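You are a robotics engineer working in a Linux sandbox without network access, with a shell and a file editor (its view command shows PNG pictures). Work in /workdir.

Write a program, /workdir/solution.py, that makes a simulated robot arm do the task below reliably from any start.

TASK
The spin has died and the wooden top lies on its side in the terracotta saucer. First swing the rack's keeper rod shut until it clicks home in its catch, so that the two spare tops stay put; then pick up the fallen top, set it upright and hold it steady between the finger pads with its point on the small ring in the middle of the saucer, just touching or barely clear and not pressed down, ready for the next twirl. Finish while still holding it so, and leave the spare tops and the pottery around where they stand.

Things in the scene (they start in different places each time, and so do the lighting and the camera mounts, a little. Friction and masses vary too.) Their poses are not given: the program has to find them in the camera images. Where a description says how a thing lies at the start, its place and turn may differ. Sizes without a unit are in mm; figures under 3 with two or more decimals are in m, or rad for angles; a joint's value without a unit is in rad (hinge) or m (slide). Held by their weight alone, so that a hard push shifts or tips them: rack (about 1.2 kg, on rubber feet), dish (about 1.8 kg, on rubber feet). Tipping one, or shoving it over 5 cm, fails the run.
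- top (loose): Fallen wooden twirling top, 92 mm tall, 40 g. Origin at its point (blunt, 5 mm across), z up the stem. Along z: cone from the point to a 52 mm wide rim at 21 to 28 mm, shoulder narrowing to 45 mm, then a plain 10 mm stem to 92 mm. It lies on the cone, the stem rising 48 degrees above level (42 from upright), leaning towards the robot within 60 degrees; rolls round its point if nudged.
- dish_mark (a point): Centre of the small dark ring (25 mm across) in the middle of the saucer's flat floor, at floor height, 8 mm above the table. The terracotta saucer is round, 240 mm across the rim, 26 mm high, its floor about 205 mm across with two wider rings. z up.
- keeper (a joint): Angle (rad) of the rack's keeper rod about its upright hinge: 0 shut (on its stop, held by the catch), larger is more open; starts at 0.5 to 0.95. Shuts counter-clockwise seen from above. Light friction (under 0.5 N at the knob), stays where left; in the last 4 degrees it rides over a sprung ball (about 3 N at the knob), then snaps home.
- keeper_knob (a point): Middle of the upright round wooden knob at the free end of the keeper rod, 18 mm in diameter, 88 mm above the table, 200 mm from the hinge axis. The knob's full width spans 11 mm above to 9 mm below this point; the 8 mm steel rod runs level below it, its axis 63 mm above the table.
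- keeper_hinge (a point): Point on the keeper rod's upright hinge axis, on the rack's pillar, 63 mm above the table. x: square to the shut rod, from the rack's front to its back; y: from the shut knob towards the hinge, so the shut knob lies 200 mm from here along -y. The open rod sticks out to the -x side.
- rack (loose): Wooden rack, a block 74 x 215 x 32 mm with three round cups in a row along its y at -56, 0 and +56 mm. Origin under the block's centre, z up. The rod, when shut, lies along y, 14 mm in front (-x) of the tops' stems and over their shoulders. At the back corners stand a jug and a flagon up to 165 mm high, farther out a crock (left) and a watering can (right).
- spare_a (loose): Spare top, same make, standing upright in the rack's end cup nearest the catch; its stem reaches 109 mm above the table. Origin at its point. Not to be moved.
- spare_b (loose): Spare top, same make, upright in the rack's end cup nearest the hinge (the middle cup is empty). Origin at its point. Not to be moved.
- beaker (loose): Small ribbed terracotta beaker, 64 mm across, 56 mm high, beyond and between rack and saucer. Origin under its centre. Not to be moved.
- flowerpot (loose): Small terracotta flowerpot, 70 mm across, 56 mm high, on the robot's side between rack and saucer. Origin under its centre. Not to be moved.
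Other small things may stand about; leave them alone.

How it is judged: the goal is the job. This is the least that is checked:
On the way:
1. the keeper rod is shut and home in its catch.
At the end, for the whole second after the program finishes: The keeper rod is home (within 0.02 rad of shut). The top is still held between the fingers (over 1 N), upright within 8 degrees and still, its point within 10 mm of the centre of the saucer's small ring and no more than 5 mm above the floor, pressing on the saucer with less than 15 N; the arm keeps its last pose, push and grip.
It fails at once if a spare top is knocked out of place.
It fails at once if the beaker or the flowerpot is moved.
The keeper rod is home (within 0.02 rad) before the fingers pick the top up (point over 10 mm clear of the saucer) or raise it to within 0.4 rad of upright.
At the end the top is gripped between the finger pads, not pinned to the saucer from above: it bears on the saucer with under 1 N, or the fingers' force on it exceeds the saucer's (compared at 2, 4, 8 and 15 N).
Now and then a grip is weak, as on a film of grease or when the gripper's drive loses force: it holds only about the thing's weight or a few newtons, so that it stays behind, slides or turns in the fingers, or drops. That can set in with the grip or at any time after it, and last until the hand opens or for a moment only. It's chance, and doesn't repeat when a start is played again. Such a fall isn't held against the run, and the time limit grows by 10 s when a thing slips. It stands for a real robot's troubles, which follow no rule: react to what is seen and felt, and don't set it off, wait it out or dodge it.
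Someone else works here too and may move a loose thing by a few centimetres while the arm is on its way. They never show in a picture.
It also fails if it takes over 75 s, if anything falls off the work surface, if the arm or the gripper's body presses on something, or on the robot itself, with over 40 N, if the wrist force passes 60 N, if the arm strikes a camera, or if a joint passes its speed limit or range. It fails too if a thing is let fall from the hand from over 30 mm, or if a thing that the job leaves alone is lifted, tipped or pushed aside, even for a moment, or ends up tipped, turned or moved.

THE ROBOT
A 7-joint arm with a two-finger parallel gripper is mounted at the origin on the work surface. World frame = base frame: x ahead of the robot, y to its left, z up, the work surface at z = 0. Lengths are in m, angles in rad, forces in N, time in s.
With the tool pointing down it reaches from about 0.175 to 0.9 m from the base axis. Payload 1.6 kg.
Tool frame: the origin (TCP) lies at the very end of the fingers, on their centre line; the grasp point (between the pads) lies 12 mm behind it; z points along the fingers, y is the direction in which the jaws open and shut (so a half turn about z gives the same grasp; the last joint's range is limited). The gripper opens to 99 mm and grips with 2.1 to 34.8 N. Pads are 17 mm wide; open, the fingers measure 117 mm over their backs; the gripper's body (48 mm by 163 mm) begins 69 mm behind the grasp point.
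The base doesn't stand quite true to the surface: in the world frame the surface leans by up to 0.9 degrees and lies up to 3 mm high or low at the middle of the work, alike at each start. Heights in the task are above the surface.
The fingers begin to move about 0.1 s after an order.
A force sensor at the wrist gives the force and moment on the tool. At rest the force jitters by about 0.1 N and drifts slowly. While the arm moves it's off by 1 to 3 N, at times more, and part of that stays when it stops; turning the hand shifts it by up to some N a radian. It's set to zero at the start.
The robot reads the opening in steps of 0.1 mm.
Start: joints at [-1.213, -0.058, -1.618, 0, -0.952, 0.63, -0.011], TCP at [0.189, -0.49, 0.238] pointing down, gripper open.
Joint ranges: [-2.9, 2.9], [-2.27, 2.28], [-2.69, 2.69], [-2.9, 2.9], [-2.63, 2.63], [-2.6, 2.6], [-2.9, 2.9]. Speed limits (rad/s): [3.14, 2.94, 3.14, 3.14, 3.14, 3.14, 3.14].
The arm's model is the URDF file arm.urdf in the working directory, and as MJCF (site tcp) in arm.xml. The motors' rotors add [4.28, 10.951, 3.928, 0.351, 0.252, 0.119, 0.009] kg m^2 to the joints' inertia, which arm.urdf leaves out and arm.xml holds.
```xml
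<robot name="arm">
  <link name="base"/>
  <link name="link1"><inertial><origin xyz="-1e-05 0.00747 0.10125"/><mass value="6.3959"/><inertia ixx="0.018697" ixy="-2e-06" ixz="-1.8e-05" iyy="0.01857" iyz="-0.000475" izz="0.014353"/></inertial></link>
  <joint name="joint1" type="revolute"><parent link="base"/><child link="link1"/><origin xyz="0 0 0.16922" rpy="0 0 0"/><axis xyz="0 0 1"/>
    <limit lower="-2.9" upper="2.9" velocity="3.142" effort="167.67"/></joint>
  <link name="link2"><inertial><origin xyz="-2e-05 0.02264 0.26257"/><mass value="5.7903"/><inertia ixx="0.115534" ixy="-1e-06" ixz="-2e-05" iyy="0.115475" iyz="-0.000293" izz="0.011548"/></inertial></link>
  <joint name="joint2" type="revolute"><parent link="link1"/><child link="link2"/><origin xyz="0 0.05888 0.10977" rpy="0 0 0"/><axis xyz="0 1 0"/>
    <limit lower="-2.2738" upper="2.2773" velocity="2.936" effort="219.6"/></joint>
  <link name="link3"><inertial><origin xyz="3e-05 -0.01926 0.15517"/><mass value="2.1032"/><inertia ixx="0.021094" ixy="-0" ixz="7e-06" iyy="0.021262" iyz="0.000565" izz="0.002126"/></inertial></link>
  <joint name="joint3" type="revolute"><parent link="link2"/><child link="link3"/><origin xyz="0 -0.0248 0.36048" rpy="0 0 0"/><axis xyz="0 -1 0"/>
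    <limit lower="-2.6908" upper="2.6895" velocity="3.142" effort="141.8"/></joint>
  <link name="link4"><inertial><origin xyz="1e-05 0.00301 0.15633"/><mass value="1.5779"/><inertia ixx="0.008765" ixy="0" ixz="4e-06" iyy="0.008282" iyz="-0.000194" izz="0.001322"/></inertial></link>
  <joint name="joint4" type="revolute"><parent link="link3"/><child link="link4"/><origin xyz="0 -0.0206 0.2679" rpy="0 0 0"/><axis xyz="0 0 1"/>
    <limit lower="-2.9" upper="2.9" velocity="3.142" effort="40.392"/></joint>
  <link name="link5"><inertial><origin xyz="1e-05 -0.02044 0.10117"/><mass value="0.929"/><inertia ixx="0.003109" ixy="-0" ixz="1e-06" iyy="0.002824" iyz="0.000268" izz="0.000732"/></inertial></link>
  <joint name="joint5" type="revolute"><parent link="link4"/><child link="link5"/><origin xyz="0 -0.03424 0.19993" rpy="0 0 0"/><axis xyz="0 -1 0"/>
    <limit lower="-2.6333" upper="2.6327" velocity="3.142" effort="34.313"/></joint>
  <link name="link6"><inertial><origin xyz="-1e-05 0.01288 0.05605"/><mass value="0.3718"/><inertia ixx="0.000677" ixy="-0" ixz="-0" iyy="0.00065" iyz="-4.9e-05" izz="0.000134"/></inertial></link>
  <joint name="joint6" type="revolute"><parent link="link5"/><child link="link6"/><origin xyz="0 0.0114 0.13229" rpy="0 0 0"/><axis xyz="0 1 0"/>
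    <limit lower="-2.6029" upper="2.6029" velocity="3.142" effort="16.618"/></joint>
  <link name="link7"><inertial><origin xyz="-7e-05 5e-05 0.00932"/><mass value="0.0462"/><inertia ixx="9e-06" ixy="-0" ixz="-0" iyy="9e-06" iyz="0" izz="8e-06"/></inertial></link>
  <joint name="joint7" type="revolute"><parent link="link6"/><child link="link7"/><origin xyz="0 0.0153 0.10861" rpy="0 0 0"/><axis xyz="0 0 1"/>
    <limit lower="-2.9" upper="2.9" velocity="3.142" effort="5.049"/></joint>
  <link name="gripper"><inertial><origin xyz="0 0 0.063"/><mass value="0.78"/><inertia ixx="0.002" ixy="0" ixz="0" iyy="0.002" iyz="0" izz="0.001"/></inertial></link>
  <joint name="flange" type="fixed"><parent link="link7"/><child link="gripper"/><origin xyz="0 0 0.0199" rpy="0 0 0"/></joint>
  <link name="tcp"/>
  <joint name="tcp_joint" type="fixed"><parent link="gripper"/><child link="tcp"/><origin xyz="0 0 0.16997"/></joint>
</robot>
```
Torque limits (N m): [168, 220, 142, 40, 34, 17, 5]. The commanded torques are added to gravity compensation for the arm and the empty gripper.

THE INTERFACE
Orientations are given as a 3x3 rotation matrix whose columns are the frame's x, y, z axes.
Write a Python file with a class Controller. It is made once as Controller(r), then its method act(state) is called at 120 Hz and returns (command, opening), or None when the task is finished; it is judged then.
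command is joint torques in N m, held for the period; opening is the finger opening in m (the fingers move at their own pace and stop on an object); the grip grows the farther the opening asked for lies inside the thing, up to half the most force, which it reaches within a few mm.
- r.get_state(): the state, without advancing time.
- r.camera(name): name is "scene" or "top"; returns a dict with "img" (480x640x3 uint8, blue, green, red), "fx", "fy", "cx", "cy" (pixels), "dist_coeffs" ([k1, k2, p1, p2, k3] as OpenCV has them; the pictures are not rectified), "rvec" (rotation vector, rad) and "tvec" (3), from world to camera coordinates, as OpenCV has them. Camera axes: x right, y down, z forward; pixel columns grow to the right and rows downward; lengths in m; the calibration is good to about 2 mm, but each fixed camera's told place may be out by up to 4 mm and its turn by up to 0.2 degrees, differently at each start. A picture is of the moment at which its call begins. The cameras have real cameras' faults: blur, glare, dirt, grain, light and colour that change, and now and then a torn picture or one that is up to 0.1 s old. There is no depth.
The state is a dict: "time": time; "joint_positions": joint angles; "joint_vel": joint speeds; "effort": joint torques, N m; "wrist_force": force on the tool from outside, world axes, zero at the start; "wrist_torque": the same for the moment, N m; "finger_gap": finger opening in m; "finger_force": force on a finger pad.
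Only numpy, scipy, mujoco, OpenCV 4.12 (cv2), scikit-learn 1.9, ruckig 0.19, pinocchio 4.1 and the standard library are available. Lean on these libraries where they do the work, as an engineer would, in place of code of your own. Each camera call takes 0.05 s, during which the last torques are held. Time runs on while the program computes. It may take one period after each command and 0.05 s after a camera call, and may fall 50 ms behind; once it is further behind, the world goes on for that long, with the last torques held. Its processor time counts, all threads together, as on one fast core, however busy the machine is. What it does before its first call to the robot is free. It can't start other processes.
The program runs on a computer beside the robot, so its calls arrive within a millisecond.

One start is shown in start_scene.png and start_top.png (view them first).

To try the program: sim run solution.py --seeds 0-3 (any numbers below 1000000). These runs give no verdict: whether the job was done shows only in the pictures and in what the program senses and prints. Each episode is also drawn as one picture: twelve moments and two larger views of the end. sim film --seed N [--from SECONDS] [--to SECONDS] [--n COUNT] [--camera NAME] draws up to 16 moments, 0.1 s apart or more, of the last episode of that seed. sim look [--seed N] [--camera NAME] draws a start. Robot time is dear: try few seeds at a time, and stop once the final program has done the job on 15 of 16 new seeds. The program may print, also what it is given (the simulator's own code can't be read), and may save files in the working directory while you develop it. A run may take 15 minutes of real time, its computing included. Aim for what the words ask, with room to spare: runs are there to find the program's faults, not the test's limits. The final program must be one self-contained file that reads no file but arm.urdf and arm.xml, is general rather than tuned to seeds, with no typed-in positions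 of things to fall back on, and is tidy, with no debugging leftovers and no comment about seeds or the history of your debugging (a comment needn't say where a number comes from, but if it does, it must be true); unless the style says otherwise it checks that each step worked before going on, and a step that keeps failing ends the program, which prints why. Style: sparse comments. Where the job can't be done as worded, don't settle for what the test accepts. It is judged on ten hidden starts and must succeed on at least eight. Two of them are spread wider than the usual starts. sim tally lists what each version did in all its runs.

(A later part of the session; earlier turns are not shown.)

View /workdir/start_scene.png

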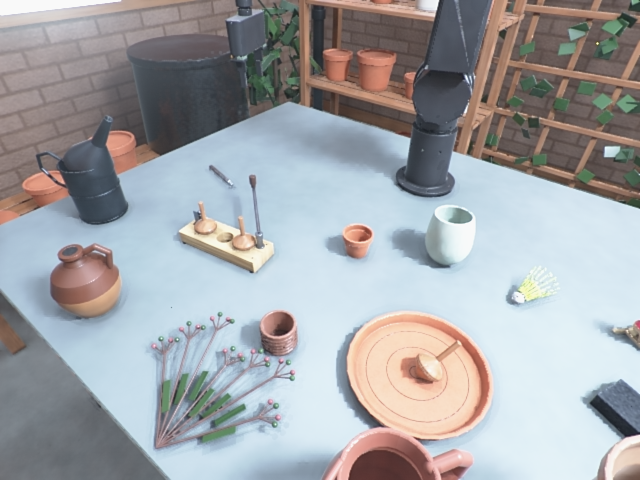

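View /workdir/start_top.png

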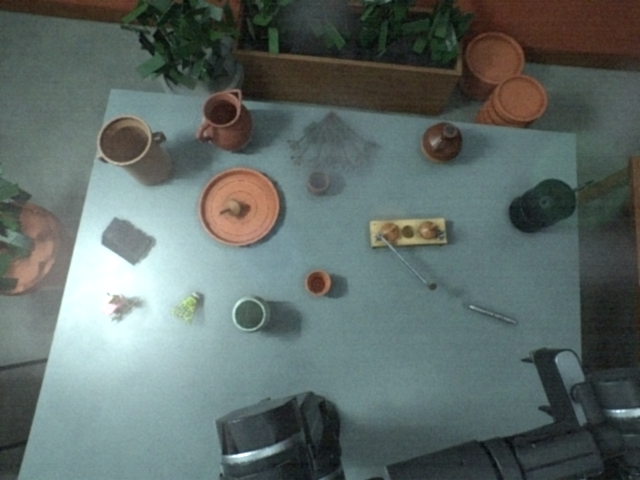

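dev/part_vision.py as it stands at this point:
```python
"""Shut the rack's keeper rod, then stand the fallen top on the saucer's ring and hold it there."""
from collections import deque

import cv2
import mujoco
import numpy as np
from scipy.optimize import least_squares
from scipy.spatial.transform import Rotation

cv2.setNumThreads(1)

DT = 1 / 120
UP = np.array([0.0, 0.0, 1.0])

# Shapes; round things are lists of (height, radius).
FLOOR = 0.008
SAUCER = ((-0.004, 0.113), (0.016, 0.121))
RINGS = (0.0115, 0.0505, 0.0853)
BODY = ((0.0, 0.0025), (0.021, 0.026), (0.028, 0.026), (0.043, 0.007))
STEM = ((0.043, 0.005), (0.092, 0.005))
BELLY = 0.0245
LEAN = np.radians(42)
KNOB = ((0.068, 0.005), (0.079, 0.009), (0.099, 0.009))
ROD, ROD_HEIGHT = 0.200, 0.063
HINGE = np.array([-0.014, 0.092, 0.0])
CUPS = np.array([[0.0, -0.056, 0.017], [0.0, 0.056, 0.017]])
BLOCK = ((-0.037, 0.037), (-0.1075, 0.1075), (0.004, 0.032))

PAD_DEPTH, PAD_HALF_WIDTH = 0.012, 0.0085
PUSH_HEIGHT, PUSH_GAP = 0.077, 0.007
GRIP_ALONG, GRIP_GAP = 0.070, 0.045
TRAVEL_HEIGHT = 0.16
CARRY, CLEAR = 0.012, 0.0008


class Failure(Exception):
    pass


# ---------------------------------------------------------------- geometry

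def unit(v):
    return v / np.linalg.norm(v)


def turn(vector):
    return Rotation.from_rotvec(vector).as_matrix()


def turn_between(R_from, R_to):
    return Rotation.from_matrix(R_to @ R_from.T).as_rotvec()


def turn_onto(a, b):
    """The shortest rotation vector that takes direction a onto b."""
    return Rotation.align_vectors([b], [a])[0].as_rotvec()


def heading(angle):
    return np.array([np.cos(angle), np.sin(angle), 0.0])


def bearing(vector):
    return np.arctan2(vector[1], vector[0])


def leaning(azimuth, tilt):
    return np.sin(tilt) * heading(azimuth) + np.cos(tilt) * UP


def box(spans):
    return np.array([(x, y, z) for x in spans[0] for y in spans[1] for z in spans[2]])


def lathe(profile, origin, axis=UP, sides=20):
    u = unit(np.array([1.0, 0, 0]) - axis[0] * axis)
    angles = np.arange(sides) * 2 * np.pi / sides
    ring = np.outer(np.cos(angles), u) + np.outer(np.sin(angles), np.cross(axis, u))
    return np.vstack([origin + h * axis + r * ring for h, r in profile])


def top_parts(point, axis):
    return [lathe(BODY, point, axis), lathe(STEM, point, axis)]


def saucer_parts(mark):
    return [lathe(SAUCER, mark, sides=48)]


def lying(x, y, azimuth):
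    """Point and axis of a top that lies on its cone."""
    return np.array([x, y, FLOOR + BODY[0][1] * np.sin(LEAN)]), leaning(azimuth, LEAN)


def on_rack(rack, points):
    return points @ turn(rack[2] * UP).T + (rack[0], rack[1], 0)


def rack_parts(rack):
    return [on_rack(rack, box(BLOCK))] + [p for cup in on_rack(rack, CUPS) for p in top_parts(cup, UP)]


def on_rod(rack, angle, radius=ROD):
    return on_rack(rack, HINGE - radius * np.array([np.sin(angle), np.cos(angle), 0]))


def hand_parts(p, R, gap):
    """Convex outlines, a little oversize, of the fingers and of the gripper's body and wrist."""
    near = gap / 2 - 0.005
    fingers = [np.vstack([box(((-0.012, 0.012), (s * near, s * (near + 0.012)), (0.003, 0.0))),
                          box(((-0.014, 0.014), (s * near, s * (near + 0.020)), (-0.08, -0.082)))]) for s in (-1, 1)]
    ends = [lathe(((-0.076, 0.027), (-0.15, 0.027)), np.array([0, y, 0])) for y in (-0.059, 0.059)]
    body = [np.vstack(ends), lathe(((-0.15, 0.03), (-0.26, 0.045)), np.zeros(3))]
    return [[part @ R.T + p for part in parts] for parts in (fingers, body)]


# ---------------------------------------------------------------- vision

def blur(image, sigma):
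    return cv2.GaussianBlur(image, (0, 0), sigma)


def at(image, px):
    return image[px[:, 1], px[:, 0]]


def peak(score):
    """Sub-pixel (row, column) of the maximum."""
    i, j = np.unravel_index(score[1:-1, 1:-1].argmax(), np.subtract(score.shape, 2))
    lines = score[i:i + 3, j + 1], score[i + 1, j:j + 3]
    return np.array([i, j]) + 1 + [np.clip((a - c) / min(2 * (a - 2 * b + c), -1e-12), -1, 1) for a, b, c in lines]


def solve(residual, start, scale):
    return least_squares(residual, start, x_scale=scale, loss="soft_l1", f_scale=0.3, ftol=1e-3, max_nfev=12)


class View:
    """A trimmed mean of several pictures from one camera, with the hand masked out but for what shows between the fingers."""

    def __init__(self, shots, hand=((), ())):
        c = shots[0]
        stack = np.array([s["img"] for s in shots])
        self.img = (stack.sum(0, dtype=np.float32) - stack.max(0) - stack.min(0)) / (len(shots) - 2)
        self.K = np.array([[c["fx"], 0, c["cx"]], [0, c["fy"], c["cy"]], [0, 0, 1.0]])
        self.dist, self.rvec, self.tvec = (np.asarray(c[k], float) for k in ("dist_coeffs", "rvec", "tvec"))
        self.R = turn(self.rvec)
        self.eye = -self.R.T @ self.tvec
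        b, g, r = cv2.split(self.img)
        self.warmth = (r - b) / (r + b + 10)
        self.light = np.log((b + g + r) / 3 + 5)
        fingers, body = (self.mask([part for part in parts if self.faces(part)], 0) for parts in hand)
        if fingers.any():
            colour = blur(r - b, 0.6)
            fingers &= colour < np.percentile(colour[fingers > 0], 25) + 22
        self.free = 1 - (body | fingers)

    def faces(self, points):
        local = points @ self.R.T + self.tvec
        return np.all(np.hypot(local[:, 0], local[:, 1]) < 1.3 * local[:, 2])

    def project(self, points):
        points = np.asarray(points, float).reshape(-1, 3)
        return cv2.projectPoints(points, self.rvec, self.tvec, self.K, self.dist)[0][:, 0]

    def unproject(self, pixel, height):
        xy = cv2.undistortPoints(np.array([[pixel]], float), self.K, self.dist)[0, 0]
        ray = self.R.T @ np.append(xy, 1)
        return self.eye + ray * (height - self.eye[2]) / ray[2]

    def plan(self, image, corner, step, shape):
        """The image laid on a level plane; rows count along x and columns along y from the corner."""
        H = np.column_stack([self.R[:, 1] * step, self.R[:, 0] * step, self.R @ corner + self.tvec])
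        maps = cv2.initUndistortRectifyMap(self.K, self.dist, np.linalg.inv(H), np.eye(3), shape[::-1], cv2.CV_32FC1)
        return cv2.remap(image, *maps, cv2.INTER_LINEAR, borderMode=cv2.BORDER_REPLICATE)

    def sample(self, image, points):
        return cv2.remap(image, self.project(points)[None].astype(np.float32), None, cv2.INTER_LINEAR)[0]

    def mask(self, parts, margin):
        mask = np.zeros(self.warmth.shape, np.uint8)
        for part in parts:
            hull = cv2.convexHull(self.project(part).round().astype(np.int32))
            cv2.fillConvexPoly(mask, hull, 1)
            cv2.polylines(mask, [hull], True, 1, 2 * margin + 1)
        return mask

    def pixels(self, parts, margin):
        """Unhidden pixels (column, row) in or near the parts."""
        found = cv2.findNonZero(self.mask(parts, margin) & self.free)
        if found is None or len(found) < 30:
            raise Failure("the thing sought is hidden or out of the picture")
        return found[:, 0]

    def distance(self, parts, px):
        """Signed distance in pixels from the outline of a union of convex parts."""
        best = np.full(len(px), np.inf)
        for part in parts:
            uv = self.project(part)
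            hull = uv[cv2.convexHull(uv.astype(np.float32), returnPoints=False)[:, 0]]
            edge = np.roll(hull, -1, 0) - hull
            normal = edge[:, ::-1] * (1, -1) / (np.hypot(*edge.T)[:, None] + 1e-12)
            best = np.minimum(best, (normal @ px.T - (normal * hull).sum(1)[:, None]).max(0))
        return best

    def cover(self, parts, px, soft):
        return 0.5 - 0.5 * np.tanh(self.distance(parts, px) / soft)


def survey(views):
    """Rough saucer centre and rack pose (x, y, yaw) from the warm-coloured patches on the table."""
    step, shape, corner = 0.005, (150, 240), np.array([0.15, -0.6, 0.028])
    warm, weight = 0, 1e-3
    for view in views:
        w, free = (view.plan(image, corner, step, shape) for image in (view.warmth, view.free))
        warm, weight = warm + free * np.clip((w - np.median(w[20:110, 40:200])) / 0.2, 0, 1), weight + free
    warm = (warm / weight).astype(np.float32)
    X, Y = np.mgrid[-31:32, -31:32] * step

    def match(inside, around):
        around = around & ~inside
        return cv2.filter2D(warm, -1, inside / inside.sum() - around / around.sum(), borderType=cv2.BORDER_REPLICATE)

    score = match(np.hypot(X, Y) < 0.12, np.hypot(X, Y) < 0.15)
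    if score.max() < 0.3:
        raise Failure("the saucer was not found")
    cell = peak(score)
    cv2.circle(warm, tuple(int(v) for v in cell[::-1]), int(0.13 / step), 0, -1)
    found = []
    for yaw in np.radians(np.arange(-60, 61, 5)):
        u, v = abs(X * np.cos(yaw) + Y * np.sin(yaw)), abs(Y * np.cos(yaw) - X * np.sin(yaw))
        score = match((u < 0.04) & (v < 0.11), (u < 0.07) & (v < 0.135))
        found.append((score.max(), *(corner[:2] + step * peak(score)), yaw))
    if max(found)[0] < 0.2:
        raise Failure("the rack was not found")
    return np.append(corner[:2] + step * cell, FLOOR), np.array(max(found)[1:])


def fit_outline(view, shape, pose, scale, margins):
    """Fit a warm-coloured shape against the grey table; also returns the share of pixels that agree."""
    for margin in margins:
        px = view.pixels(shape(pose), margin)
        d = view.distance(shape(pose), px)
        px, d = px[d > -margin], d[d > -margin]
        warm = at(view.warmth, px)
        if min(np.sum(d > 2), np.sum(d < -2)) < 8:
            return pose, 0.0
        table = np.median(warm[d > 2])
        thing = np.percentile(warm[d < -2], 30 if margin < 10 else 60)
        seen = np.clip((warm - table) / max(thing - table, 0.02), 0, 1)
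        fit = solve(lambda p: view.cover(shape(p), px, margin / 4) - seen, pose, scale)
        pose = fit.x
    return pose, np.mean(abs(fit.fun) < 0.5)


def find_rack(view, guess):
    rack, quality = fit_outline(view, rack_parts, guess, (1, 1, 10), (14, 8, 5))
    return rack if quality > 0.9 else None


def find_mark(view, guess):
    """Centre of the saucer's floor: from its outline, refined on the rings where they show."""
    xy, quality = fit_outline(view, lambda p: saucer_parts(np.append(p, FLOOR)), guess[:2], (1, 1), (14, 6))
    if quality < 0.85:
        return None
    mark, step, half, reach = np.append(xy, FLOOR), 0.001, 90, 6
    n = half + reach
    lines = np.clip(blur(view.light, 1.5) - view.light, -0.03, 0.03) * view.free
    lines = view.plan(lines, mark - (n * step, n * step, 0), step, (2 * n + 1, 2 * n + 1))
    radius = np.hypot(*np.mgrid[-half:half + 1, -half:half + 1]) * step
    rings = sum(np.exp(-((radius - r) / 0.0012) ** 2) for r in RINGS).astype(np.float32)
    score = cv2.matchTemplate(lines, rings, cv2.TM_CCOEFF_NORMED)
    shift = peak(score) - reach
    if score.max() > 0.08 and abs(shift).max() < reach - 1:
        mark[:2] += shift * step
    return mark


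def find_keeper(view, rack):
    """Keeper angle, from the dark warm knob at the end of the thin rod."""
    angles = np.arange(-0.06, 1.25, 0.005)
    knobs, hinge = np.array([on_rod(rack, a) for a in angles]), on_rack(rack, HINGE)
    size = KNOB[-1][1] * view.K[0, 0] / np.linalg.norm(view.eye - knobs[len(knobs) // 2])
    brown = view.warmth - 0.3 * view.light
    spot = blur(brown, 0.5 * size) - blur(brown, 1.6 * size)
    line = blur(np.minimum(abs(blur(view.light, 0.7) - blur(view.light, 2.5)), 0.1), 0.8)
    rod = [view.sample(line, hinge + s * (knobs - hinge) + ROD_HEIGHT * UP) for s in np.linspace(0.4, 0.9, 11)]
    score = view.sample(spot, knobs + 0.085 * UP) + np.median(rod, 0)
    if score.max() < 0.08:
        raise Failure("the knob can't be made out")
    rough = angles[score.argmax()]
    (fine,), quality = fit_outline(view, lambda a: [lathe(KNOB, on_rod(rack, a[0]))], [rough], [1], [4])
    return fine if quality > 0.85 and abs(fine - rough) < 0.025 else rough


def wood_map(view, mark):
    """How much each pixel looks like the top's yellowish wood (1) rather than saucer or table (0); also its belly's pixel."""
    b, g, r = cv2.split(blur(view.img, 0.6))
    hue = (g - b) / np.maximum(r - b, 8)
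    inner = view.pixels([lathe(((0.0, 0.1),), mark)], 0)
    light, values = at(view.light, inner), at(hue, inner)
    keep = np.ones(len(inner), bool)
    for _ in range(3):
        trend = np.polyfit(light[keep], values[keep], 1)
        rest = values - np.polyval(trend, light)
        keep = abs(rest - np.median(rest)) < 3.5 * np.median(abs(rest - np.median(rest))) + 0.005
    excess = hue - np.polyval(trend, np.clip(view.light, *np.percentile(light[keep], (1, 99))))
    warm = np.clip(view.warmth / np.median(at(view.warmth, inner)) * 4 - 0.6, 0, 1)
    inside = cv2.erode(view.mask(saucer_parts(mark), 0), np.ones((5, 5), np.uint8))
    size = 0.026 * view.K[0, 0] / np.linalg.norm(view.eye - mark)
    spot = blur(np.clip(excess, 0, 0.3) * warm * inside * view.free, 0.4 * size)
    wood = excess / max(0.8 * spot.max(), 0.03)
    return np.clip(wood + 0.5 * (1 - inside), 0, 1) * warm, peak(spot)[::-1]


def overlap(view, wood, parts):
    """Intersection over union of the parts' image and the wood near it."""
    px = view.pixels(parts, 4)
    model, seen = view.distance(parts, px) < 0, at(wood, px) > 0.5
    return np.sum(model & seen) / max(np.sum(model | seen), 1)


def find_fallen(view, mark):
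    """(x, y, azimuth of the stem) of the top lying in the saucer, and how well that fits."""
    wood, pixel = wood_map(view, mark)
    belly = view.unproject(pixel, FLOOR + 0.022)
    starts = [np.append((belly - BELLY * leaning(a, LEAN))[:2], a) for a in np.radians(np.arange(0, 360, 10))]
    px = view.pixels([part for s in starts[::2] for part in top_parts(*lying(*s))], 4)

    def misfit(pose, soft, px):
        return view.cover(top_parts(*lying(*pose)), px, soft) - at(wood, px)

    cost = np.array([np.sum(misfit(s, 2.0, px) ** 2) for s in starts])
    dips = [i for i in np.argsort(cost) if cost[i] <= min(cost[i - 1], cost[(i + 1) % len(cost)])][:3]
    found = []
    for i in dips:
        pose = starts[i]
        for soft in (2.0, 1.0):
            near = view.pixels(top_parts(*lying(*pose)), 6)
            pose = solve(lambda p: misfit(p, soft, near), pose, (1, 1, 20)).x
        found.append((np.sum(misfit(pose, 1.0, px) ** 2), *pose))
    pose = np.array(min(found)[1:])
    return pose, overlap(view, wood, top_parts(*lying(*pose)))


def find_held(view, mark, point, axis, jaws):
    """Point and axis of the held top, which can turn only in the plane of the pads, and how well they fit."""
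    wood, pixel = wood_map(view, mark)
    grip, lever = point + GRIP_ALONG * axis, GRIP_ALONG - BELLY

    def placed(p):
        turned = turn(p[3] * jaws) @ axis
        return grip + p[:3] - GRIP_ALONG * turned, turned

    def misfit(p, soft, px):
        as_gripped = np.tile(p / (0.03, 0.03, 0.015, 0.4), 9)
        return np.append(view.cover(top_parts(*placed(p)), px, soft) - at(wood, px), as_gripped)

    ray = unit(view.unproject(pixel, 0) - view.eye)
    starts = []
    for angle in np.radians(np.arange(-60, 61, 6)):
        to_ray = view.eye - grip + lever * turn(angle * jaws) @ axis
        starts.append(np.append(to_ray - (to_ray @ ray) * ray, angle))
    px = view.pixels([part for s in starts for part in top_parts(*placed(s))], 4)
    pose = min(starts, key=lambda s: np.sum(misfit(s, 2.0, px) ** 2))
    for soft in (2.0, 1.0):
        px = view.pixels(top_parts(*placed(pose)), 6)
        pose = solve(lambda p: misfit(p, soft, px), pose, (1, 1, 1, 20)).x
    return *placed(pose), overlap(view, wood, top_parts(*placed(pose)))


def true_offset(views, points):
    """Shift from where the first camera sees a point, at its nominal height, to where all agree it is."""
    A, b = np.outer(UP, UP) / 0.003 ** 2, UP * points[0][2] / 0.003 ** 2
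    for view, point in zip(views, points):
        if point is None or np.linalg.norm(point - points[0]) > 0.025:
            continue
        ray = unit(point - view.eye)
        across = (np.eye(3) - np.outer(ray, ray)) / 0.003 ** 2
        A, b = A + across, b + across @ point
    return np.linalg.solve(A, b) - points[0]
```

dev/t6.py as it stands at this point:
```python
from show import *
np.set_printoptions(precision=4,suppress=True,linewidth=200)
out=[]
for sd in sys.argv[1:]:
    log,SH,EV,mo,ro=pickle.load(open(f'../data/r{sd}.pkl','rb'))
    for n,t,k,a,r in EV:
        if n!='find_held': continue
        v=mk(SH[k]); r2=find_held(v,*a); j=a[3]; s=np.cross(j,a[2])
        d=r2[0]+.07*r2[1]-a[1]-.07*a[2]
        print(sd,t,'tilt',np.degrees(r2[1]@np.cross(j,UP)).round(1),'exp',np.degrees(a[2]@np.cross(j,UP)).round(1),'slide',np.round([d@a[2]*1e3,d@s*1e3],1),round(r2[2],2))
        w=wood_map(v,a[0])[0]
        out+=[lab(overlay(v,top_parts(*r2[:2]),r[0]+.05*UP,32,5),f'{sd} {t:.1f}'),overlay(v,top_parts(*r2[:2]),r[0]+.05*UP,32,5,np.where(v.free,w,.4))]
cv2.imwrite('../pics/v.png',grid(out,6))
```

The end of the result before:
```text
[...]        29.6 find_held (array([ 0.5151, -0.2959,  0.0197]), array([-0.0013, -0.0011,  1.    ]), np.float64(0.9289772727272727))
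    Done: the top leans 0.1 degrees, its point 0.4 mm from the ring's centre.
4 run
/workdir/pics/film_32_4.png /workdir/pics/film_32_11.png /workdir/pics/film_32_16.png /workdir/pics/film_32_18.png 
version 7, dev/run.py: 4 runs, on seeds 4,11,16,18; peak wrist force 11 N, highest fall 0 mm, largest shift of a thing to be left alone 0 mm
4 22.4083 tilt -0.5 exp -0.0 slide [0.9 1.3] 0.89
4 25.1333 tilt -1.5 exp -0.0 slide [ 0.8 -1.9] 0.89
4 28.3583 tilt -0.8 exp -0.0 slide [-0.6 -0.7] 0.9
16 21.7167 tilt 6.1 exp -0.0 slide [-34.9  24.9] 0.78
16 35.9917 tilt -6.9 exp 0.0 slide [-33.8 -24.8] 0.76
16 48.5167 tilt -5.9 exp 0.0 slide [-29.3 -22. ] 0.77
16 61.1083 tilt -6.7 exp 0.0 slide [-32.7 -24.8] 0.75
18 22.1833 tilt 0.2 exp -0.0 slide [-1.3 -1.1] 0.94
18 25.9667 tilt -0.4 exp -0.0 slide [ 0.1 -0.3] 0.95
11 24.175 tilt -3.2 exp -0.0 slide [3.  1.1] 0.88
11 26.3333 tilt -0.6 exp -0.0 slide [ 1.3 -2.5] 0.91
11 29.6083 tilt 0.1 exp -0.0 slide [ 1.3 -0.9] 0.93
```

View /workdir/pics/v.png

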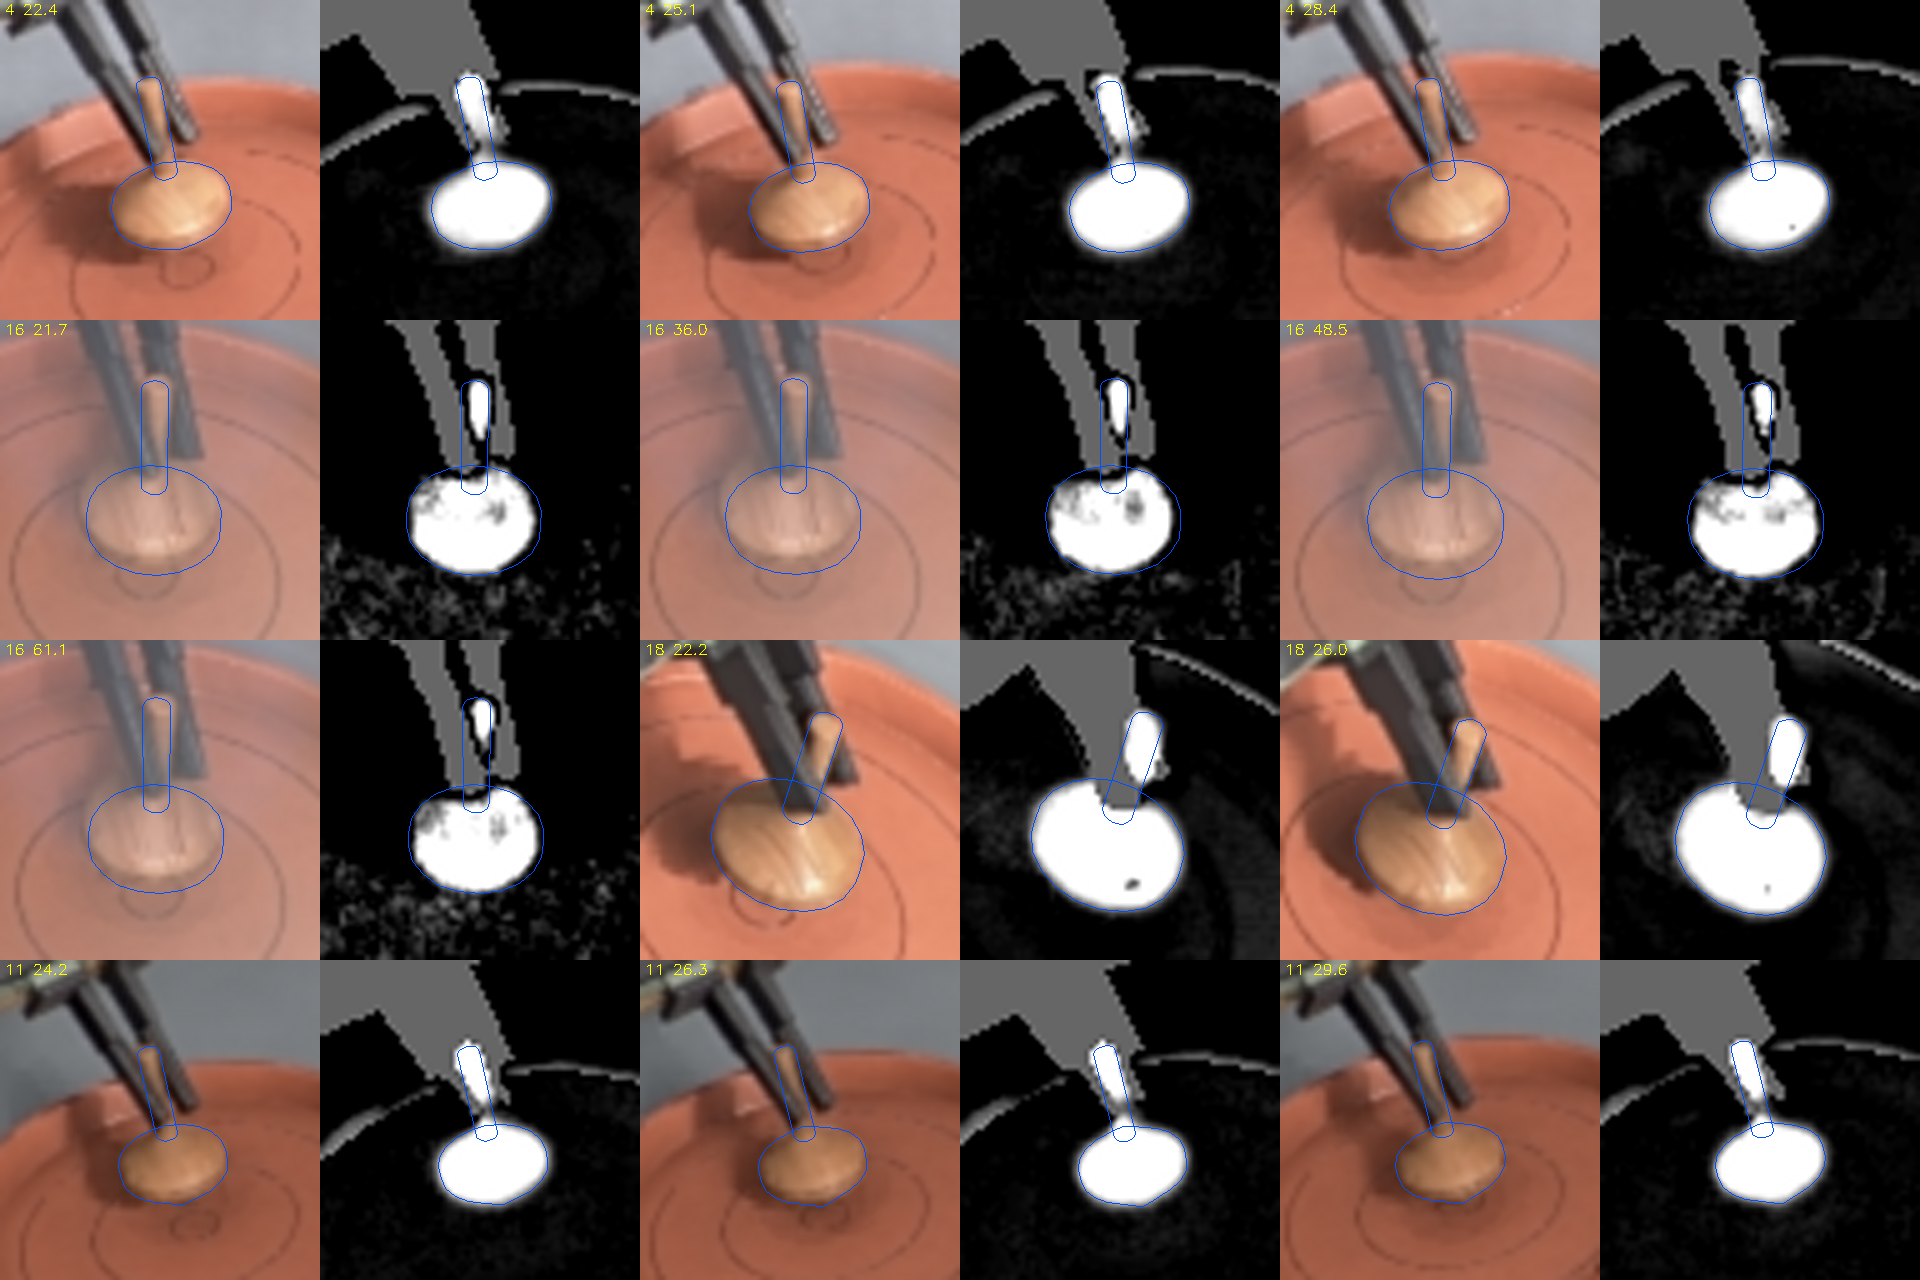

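```bash
cd /workdir; python3 - <<'E'
v=open('dev/part_vision.py').read()
a=v.index('def find_held'); b=v.index('def true_offset')
v=v[:a]+'''def find_held(view, mark, point, axis, jaws):
    """Point and axis of the held top, which can turn only in the plane of the pads, and how well they fit."""
    wood, pixel = wood_map(view, mark)
    grip, lever = point + GRIP_ALONG * axis, GRIP_ALONG - BELLY
    ray = unit(view.unproject(pixel, 0) - view.eye)
    across = null_space(ray[None])

    def placed(p):
        turned = turn(p[2] * jaws) @ axis
        return grip + across @ p[:2] - GRIP_ALONG * turned, turned

    def misfit(p, soft, px):
        """p: shift across the view, turn in the pads, and swelling of the outline in pixels."""
        as_gripped = np.tile(p / (0.03, 0.03, 0.4, 3), 9)
        return np.append(view.cover(top_parts(*placed(p)), px, soft, p[3]) - at(wood, px), as_gripped)

    starts = [np.append((view.eye - grip + lever * turn(a * jaws) @ axis) @ across, (a, 0))
              for a in np.radians(np.arange(-60, 61, 6))]
    px = view.pixels([part for s in starts for part in top_parts(*placed(s))], 4)
    pose = min(starts, key=lambda s: np.sum(misfit(s, 2.0, px) ** 2))
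    for soft in (2.0, 1.0):
        px = view.pixels(top_parts(*placed(pose)), 6)
        pose = solve(lambda p: misfit(p, soft, px), pose, (1, 1, 20, 500)).x
    return *placed(pose), overlap(view, wood, top_parts(*placed(pose)))


'''+v[b:]
v=v.replace('''    def cover(self, parts, px, soft):
        return 0.5 - 0.5 * np.tanh(self.distance(parts, px) / soft)''','''    def cover(self, parts, px, soft, swell=0.0):
        return 0.5 - 0.5 * np.tanh((self.distance(parts, px) - swell) / soft)''').replace("from scipy.optimize","from scipy.linalg import null_space\nfrom scipy.optimize")
open('dev/part_vision.py','w').write(v)
s=open('dev/t6.py').read()
s=s.replace("round(r2[2],2))","round(r2[2],2),'miss',((a[0]-v.unproject(v.project(r2[0])[0],.0088))*1e3).round(1)[:2],'z',r2[0][2].round(4),'off',(mo*1e3).round(1))")
s=s.replace("lab(overlay(v,top_parts(*r2[:2]),r[0]+.05*UP,32,5),f'{sd} {t:.1f}'),overlay(v,top_parts(*r2[:2]),r[0]+.05*UP,32,5,np.where(v.free,w,.4))","lab(overlay(v,[],a[0]+.04*UP,32,5),f'{sd} {t:.1f}'),overlay(v,top_parts(*r2[:2])+[lathe(((0,q),),a[0],sides=40) for q in RINGS],a[0]+.04*UP,32,5)")
open('dev/t6.py','w').write(s)
E
cd dev; python3 t6.py 1 0 5; python3 t6.py 4 16 18 11; cd ..;  sim film --seed 16 --from 21.7 --to 27.5 --n 12
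```

View /workdir/pics/v.png

```text
1 21.475 tilt -1.1 exp -0.0 slide [-0.6 -0.7] 0.89 miss [5.6 2. ] z 0.0194 off [-3.7  1.5 -1.3]
1 24.9 tilt -8.6 exp -0.0 slide [-1.1 -7.1] 0.9 miss [-1.   3.3] z 0.0089 off [-3.7  1.5 -1.3]
1 38.5167 tilt 1.3 exp 0.0 slide [-0.8  0.5] 0.88 miss [4.9 2.4] z 0.0192 off [-3.7  1.5 -1.3]
1 42.0167 tilt 8.0 exp 0.0 slide [-1.   6.6] 0.89 miss [-1.1  3.1] z 0.0084 off [-3.7  1.5 -1.3]
1 53.1417 tilt 1.2 exp 0.0 slide [-0.9  0.5] 0.87 miss [4.8 2.3] z 0.0191 off [-3.7  1.5 -1.3]
1 56.625 tilt 8.9 exp 0.0 slide [-1.1  7.4] 0.88 miss [-1.1  3.4] z 0.0085 off [-3.7  1.5 -1.3]
1 67.7333 tilt 1.4 exp 0.0 slide [-0.8  0.5] 0.9 miss [4.9 2.5] z 0.0192 off [-3.7  1.5 -1.3]
1 71.2 tilt 5.4 exp 0.0 slide [-0.6  4.6] 0.89 miss [-0.7  2. ] z 0.0086 off [-3.7  1.5 -1.3]
0 21.675 tilt -1.2 exp -0.0 slide [-0.9  3.1] 0.93 miss [10.8  4.3] z 0.0191 off [3.4 3.7 1.6]
0 24.6917 tilt 2.9 exp -0.0 slide [-1.   1.8] 0.83 miss [0.3 2.7] z 0.0109 off [3.4 3.7 1.6]
0 27.9333 tilt -2.1 exp -0.0 slide [-0.  -0.1] 0.93 miss [ 0.8 -2.2] z 0.0102 off [3.4 3.7 1.6]
5 20.5833 tilt -2.2 exp -0.0 slide [-0.3  4.6] 0.88 miss [ 4.6 11.4] z 0.0198 off [0.8 1.1 0.5]
5 23.9583 tilt 2.2 exp -0.0 slide [-0.2  1.3] 0.87 miss [ 0.1 -1.2] z 0.0093 off [0.8 1.1 0.5]
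4 22.4083 tilt -0.4 exp -0.0 slide [1.5 0.8] 0.88 miss [ 9.9 14.8] z 0.0215 off [4.5 6.2 2.5]
4 25.1333 tilt -0.7 exp -0.0 slide [-0.2 -0.1] 0.89 miss [2.8 5.1] z 0.0134 off [4.5 6.2 2.5]
4 28.3583 tilt -0.9 exp -0.0 slide [-0.5 -0.8] 0.9 miss [ 0.3 -0.8] z 0.0139 off [4.5 6.2 2.5]
16 21.7167 tilt 3.5 exp -0.0 slide [-0.9 -0.6] 0.69 miss [ 3.7 -0. ] z 0.0192 off [-4.7 -3.8 -2.6]
16 35.9917 tilt -4.3 exp 0.0 slide [-0.7  0.2] 0.68 miss [ 3.2 -0.2] z 0.0195 off [-4.7 -3.8 -2.6]
16 48.5167 tilt -3.7 exp 0.0 slide [-0.8  0.2] 0.7 miss [3.4 0.6] z 0.0194 off [-4.7 -3.8 -2.6]
16 61.1083 tilt -4.6 exp 0.0 slide [-0.7  0.1] 0.67 miss [ 3.  -0.2] z 0.0195 off [-4.7 -3.8 -2.6]
18 22.1833 tilt 0.2 exp -0.0 slide [-0.5 -1.4] 0.95 miss [ 7.7 -0.7] z 0.0195 off [-2.2 -1.1 -1.1]
18 25.9667 tilt -0.4 exp -0.0 slide [-0.1 -0.2] 0.96 miss [-1.8  0.2] z 0.0068 off [-2.2 -1.1 -1.1]
11 24.175 tilt -2.2 exp -0.0 slide [2.4 2.6] 0.89 miss [ 9.9 20.4] z 0.0225 off [0.3 5.  0.7]
11 26.3333 tilt 0.3 exp -0.0 slide [-0. -0.] 0.92 miss [6.2 8.9] z 0.0173 off [0.3 5.  0.7]
11 29.6083 tilt 0.8 exp -0.0 slide [0.8 0.5] 0.93 miss [0.3 0.2] z 0.0192 off [0.3 5.  0.7]
picture: /workdir/pics/part_0_16.png
```

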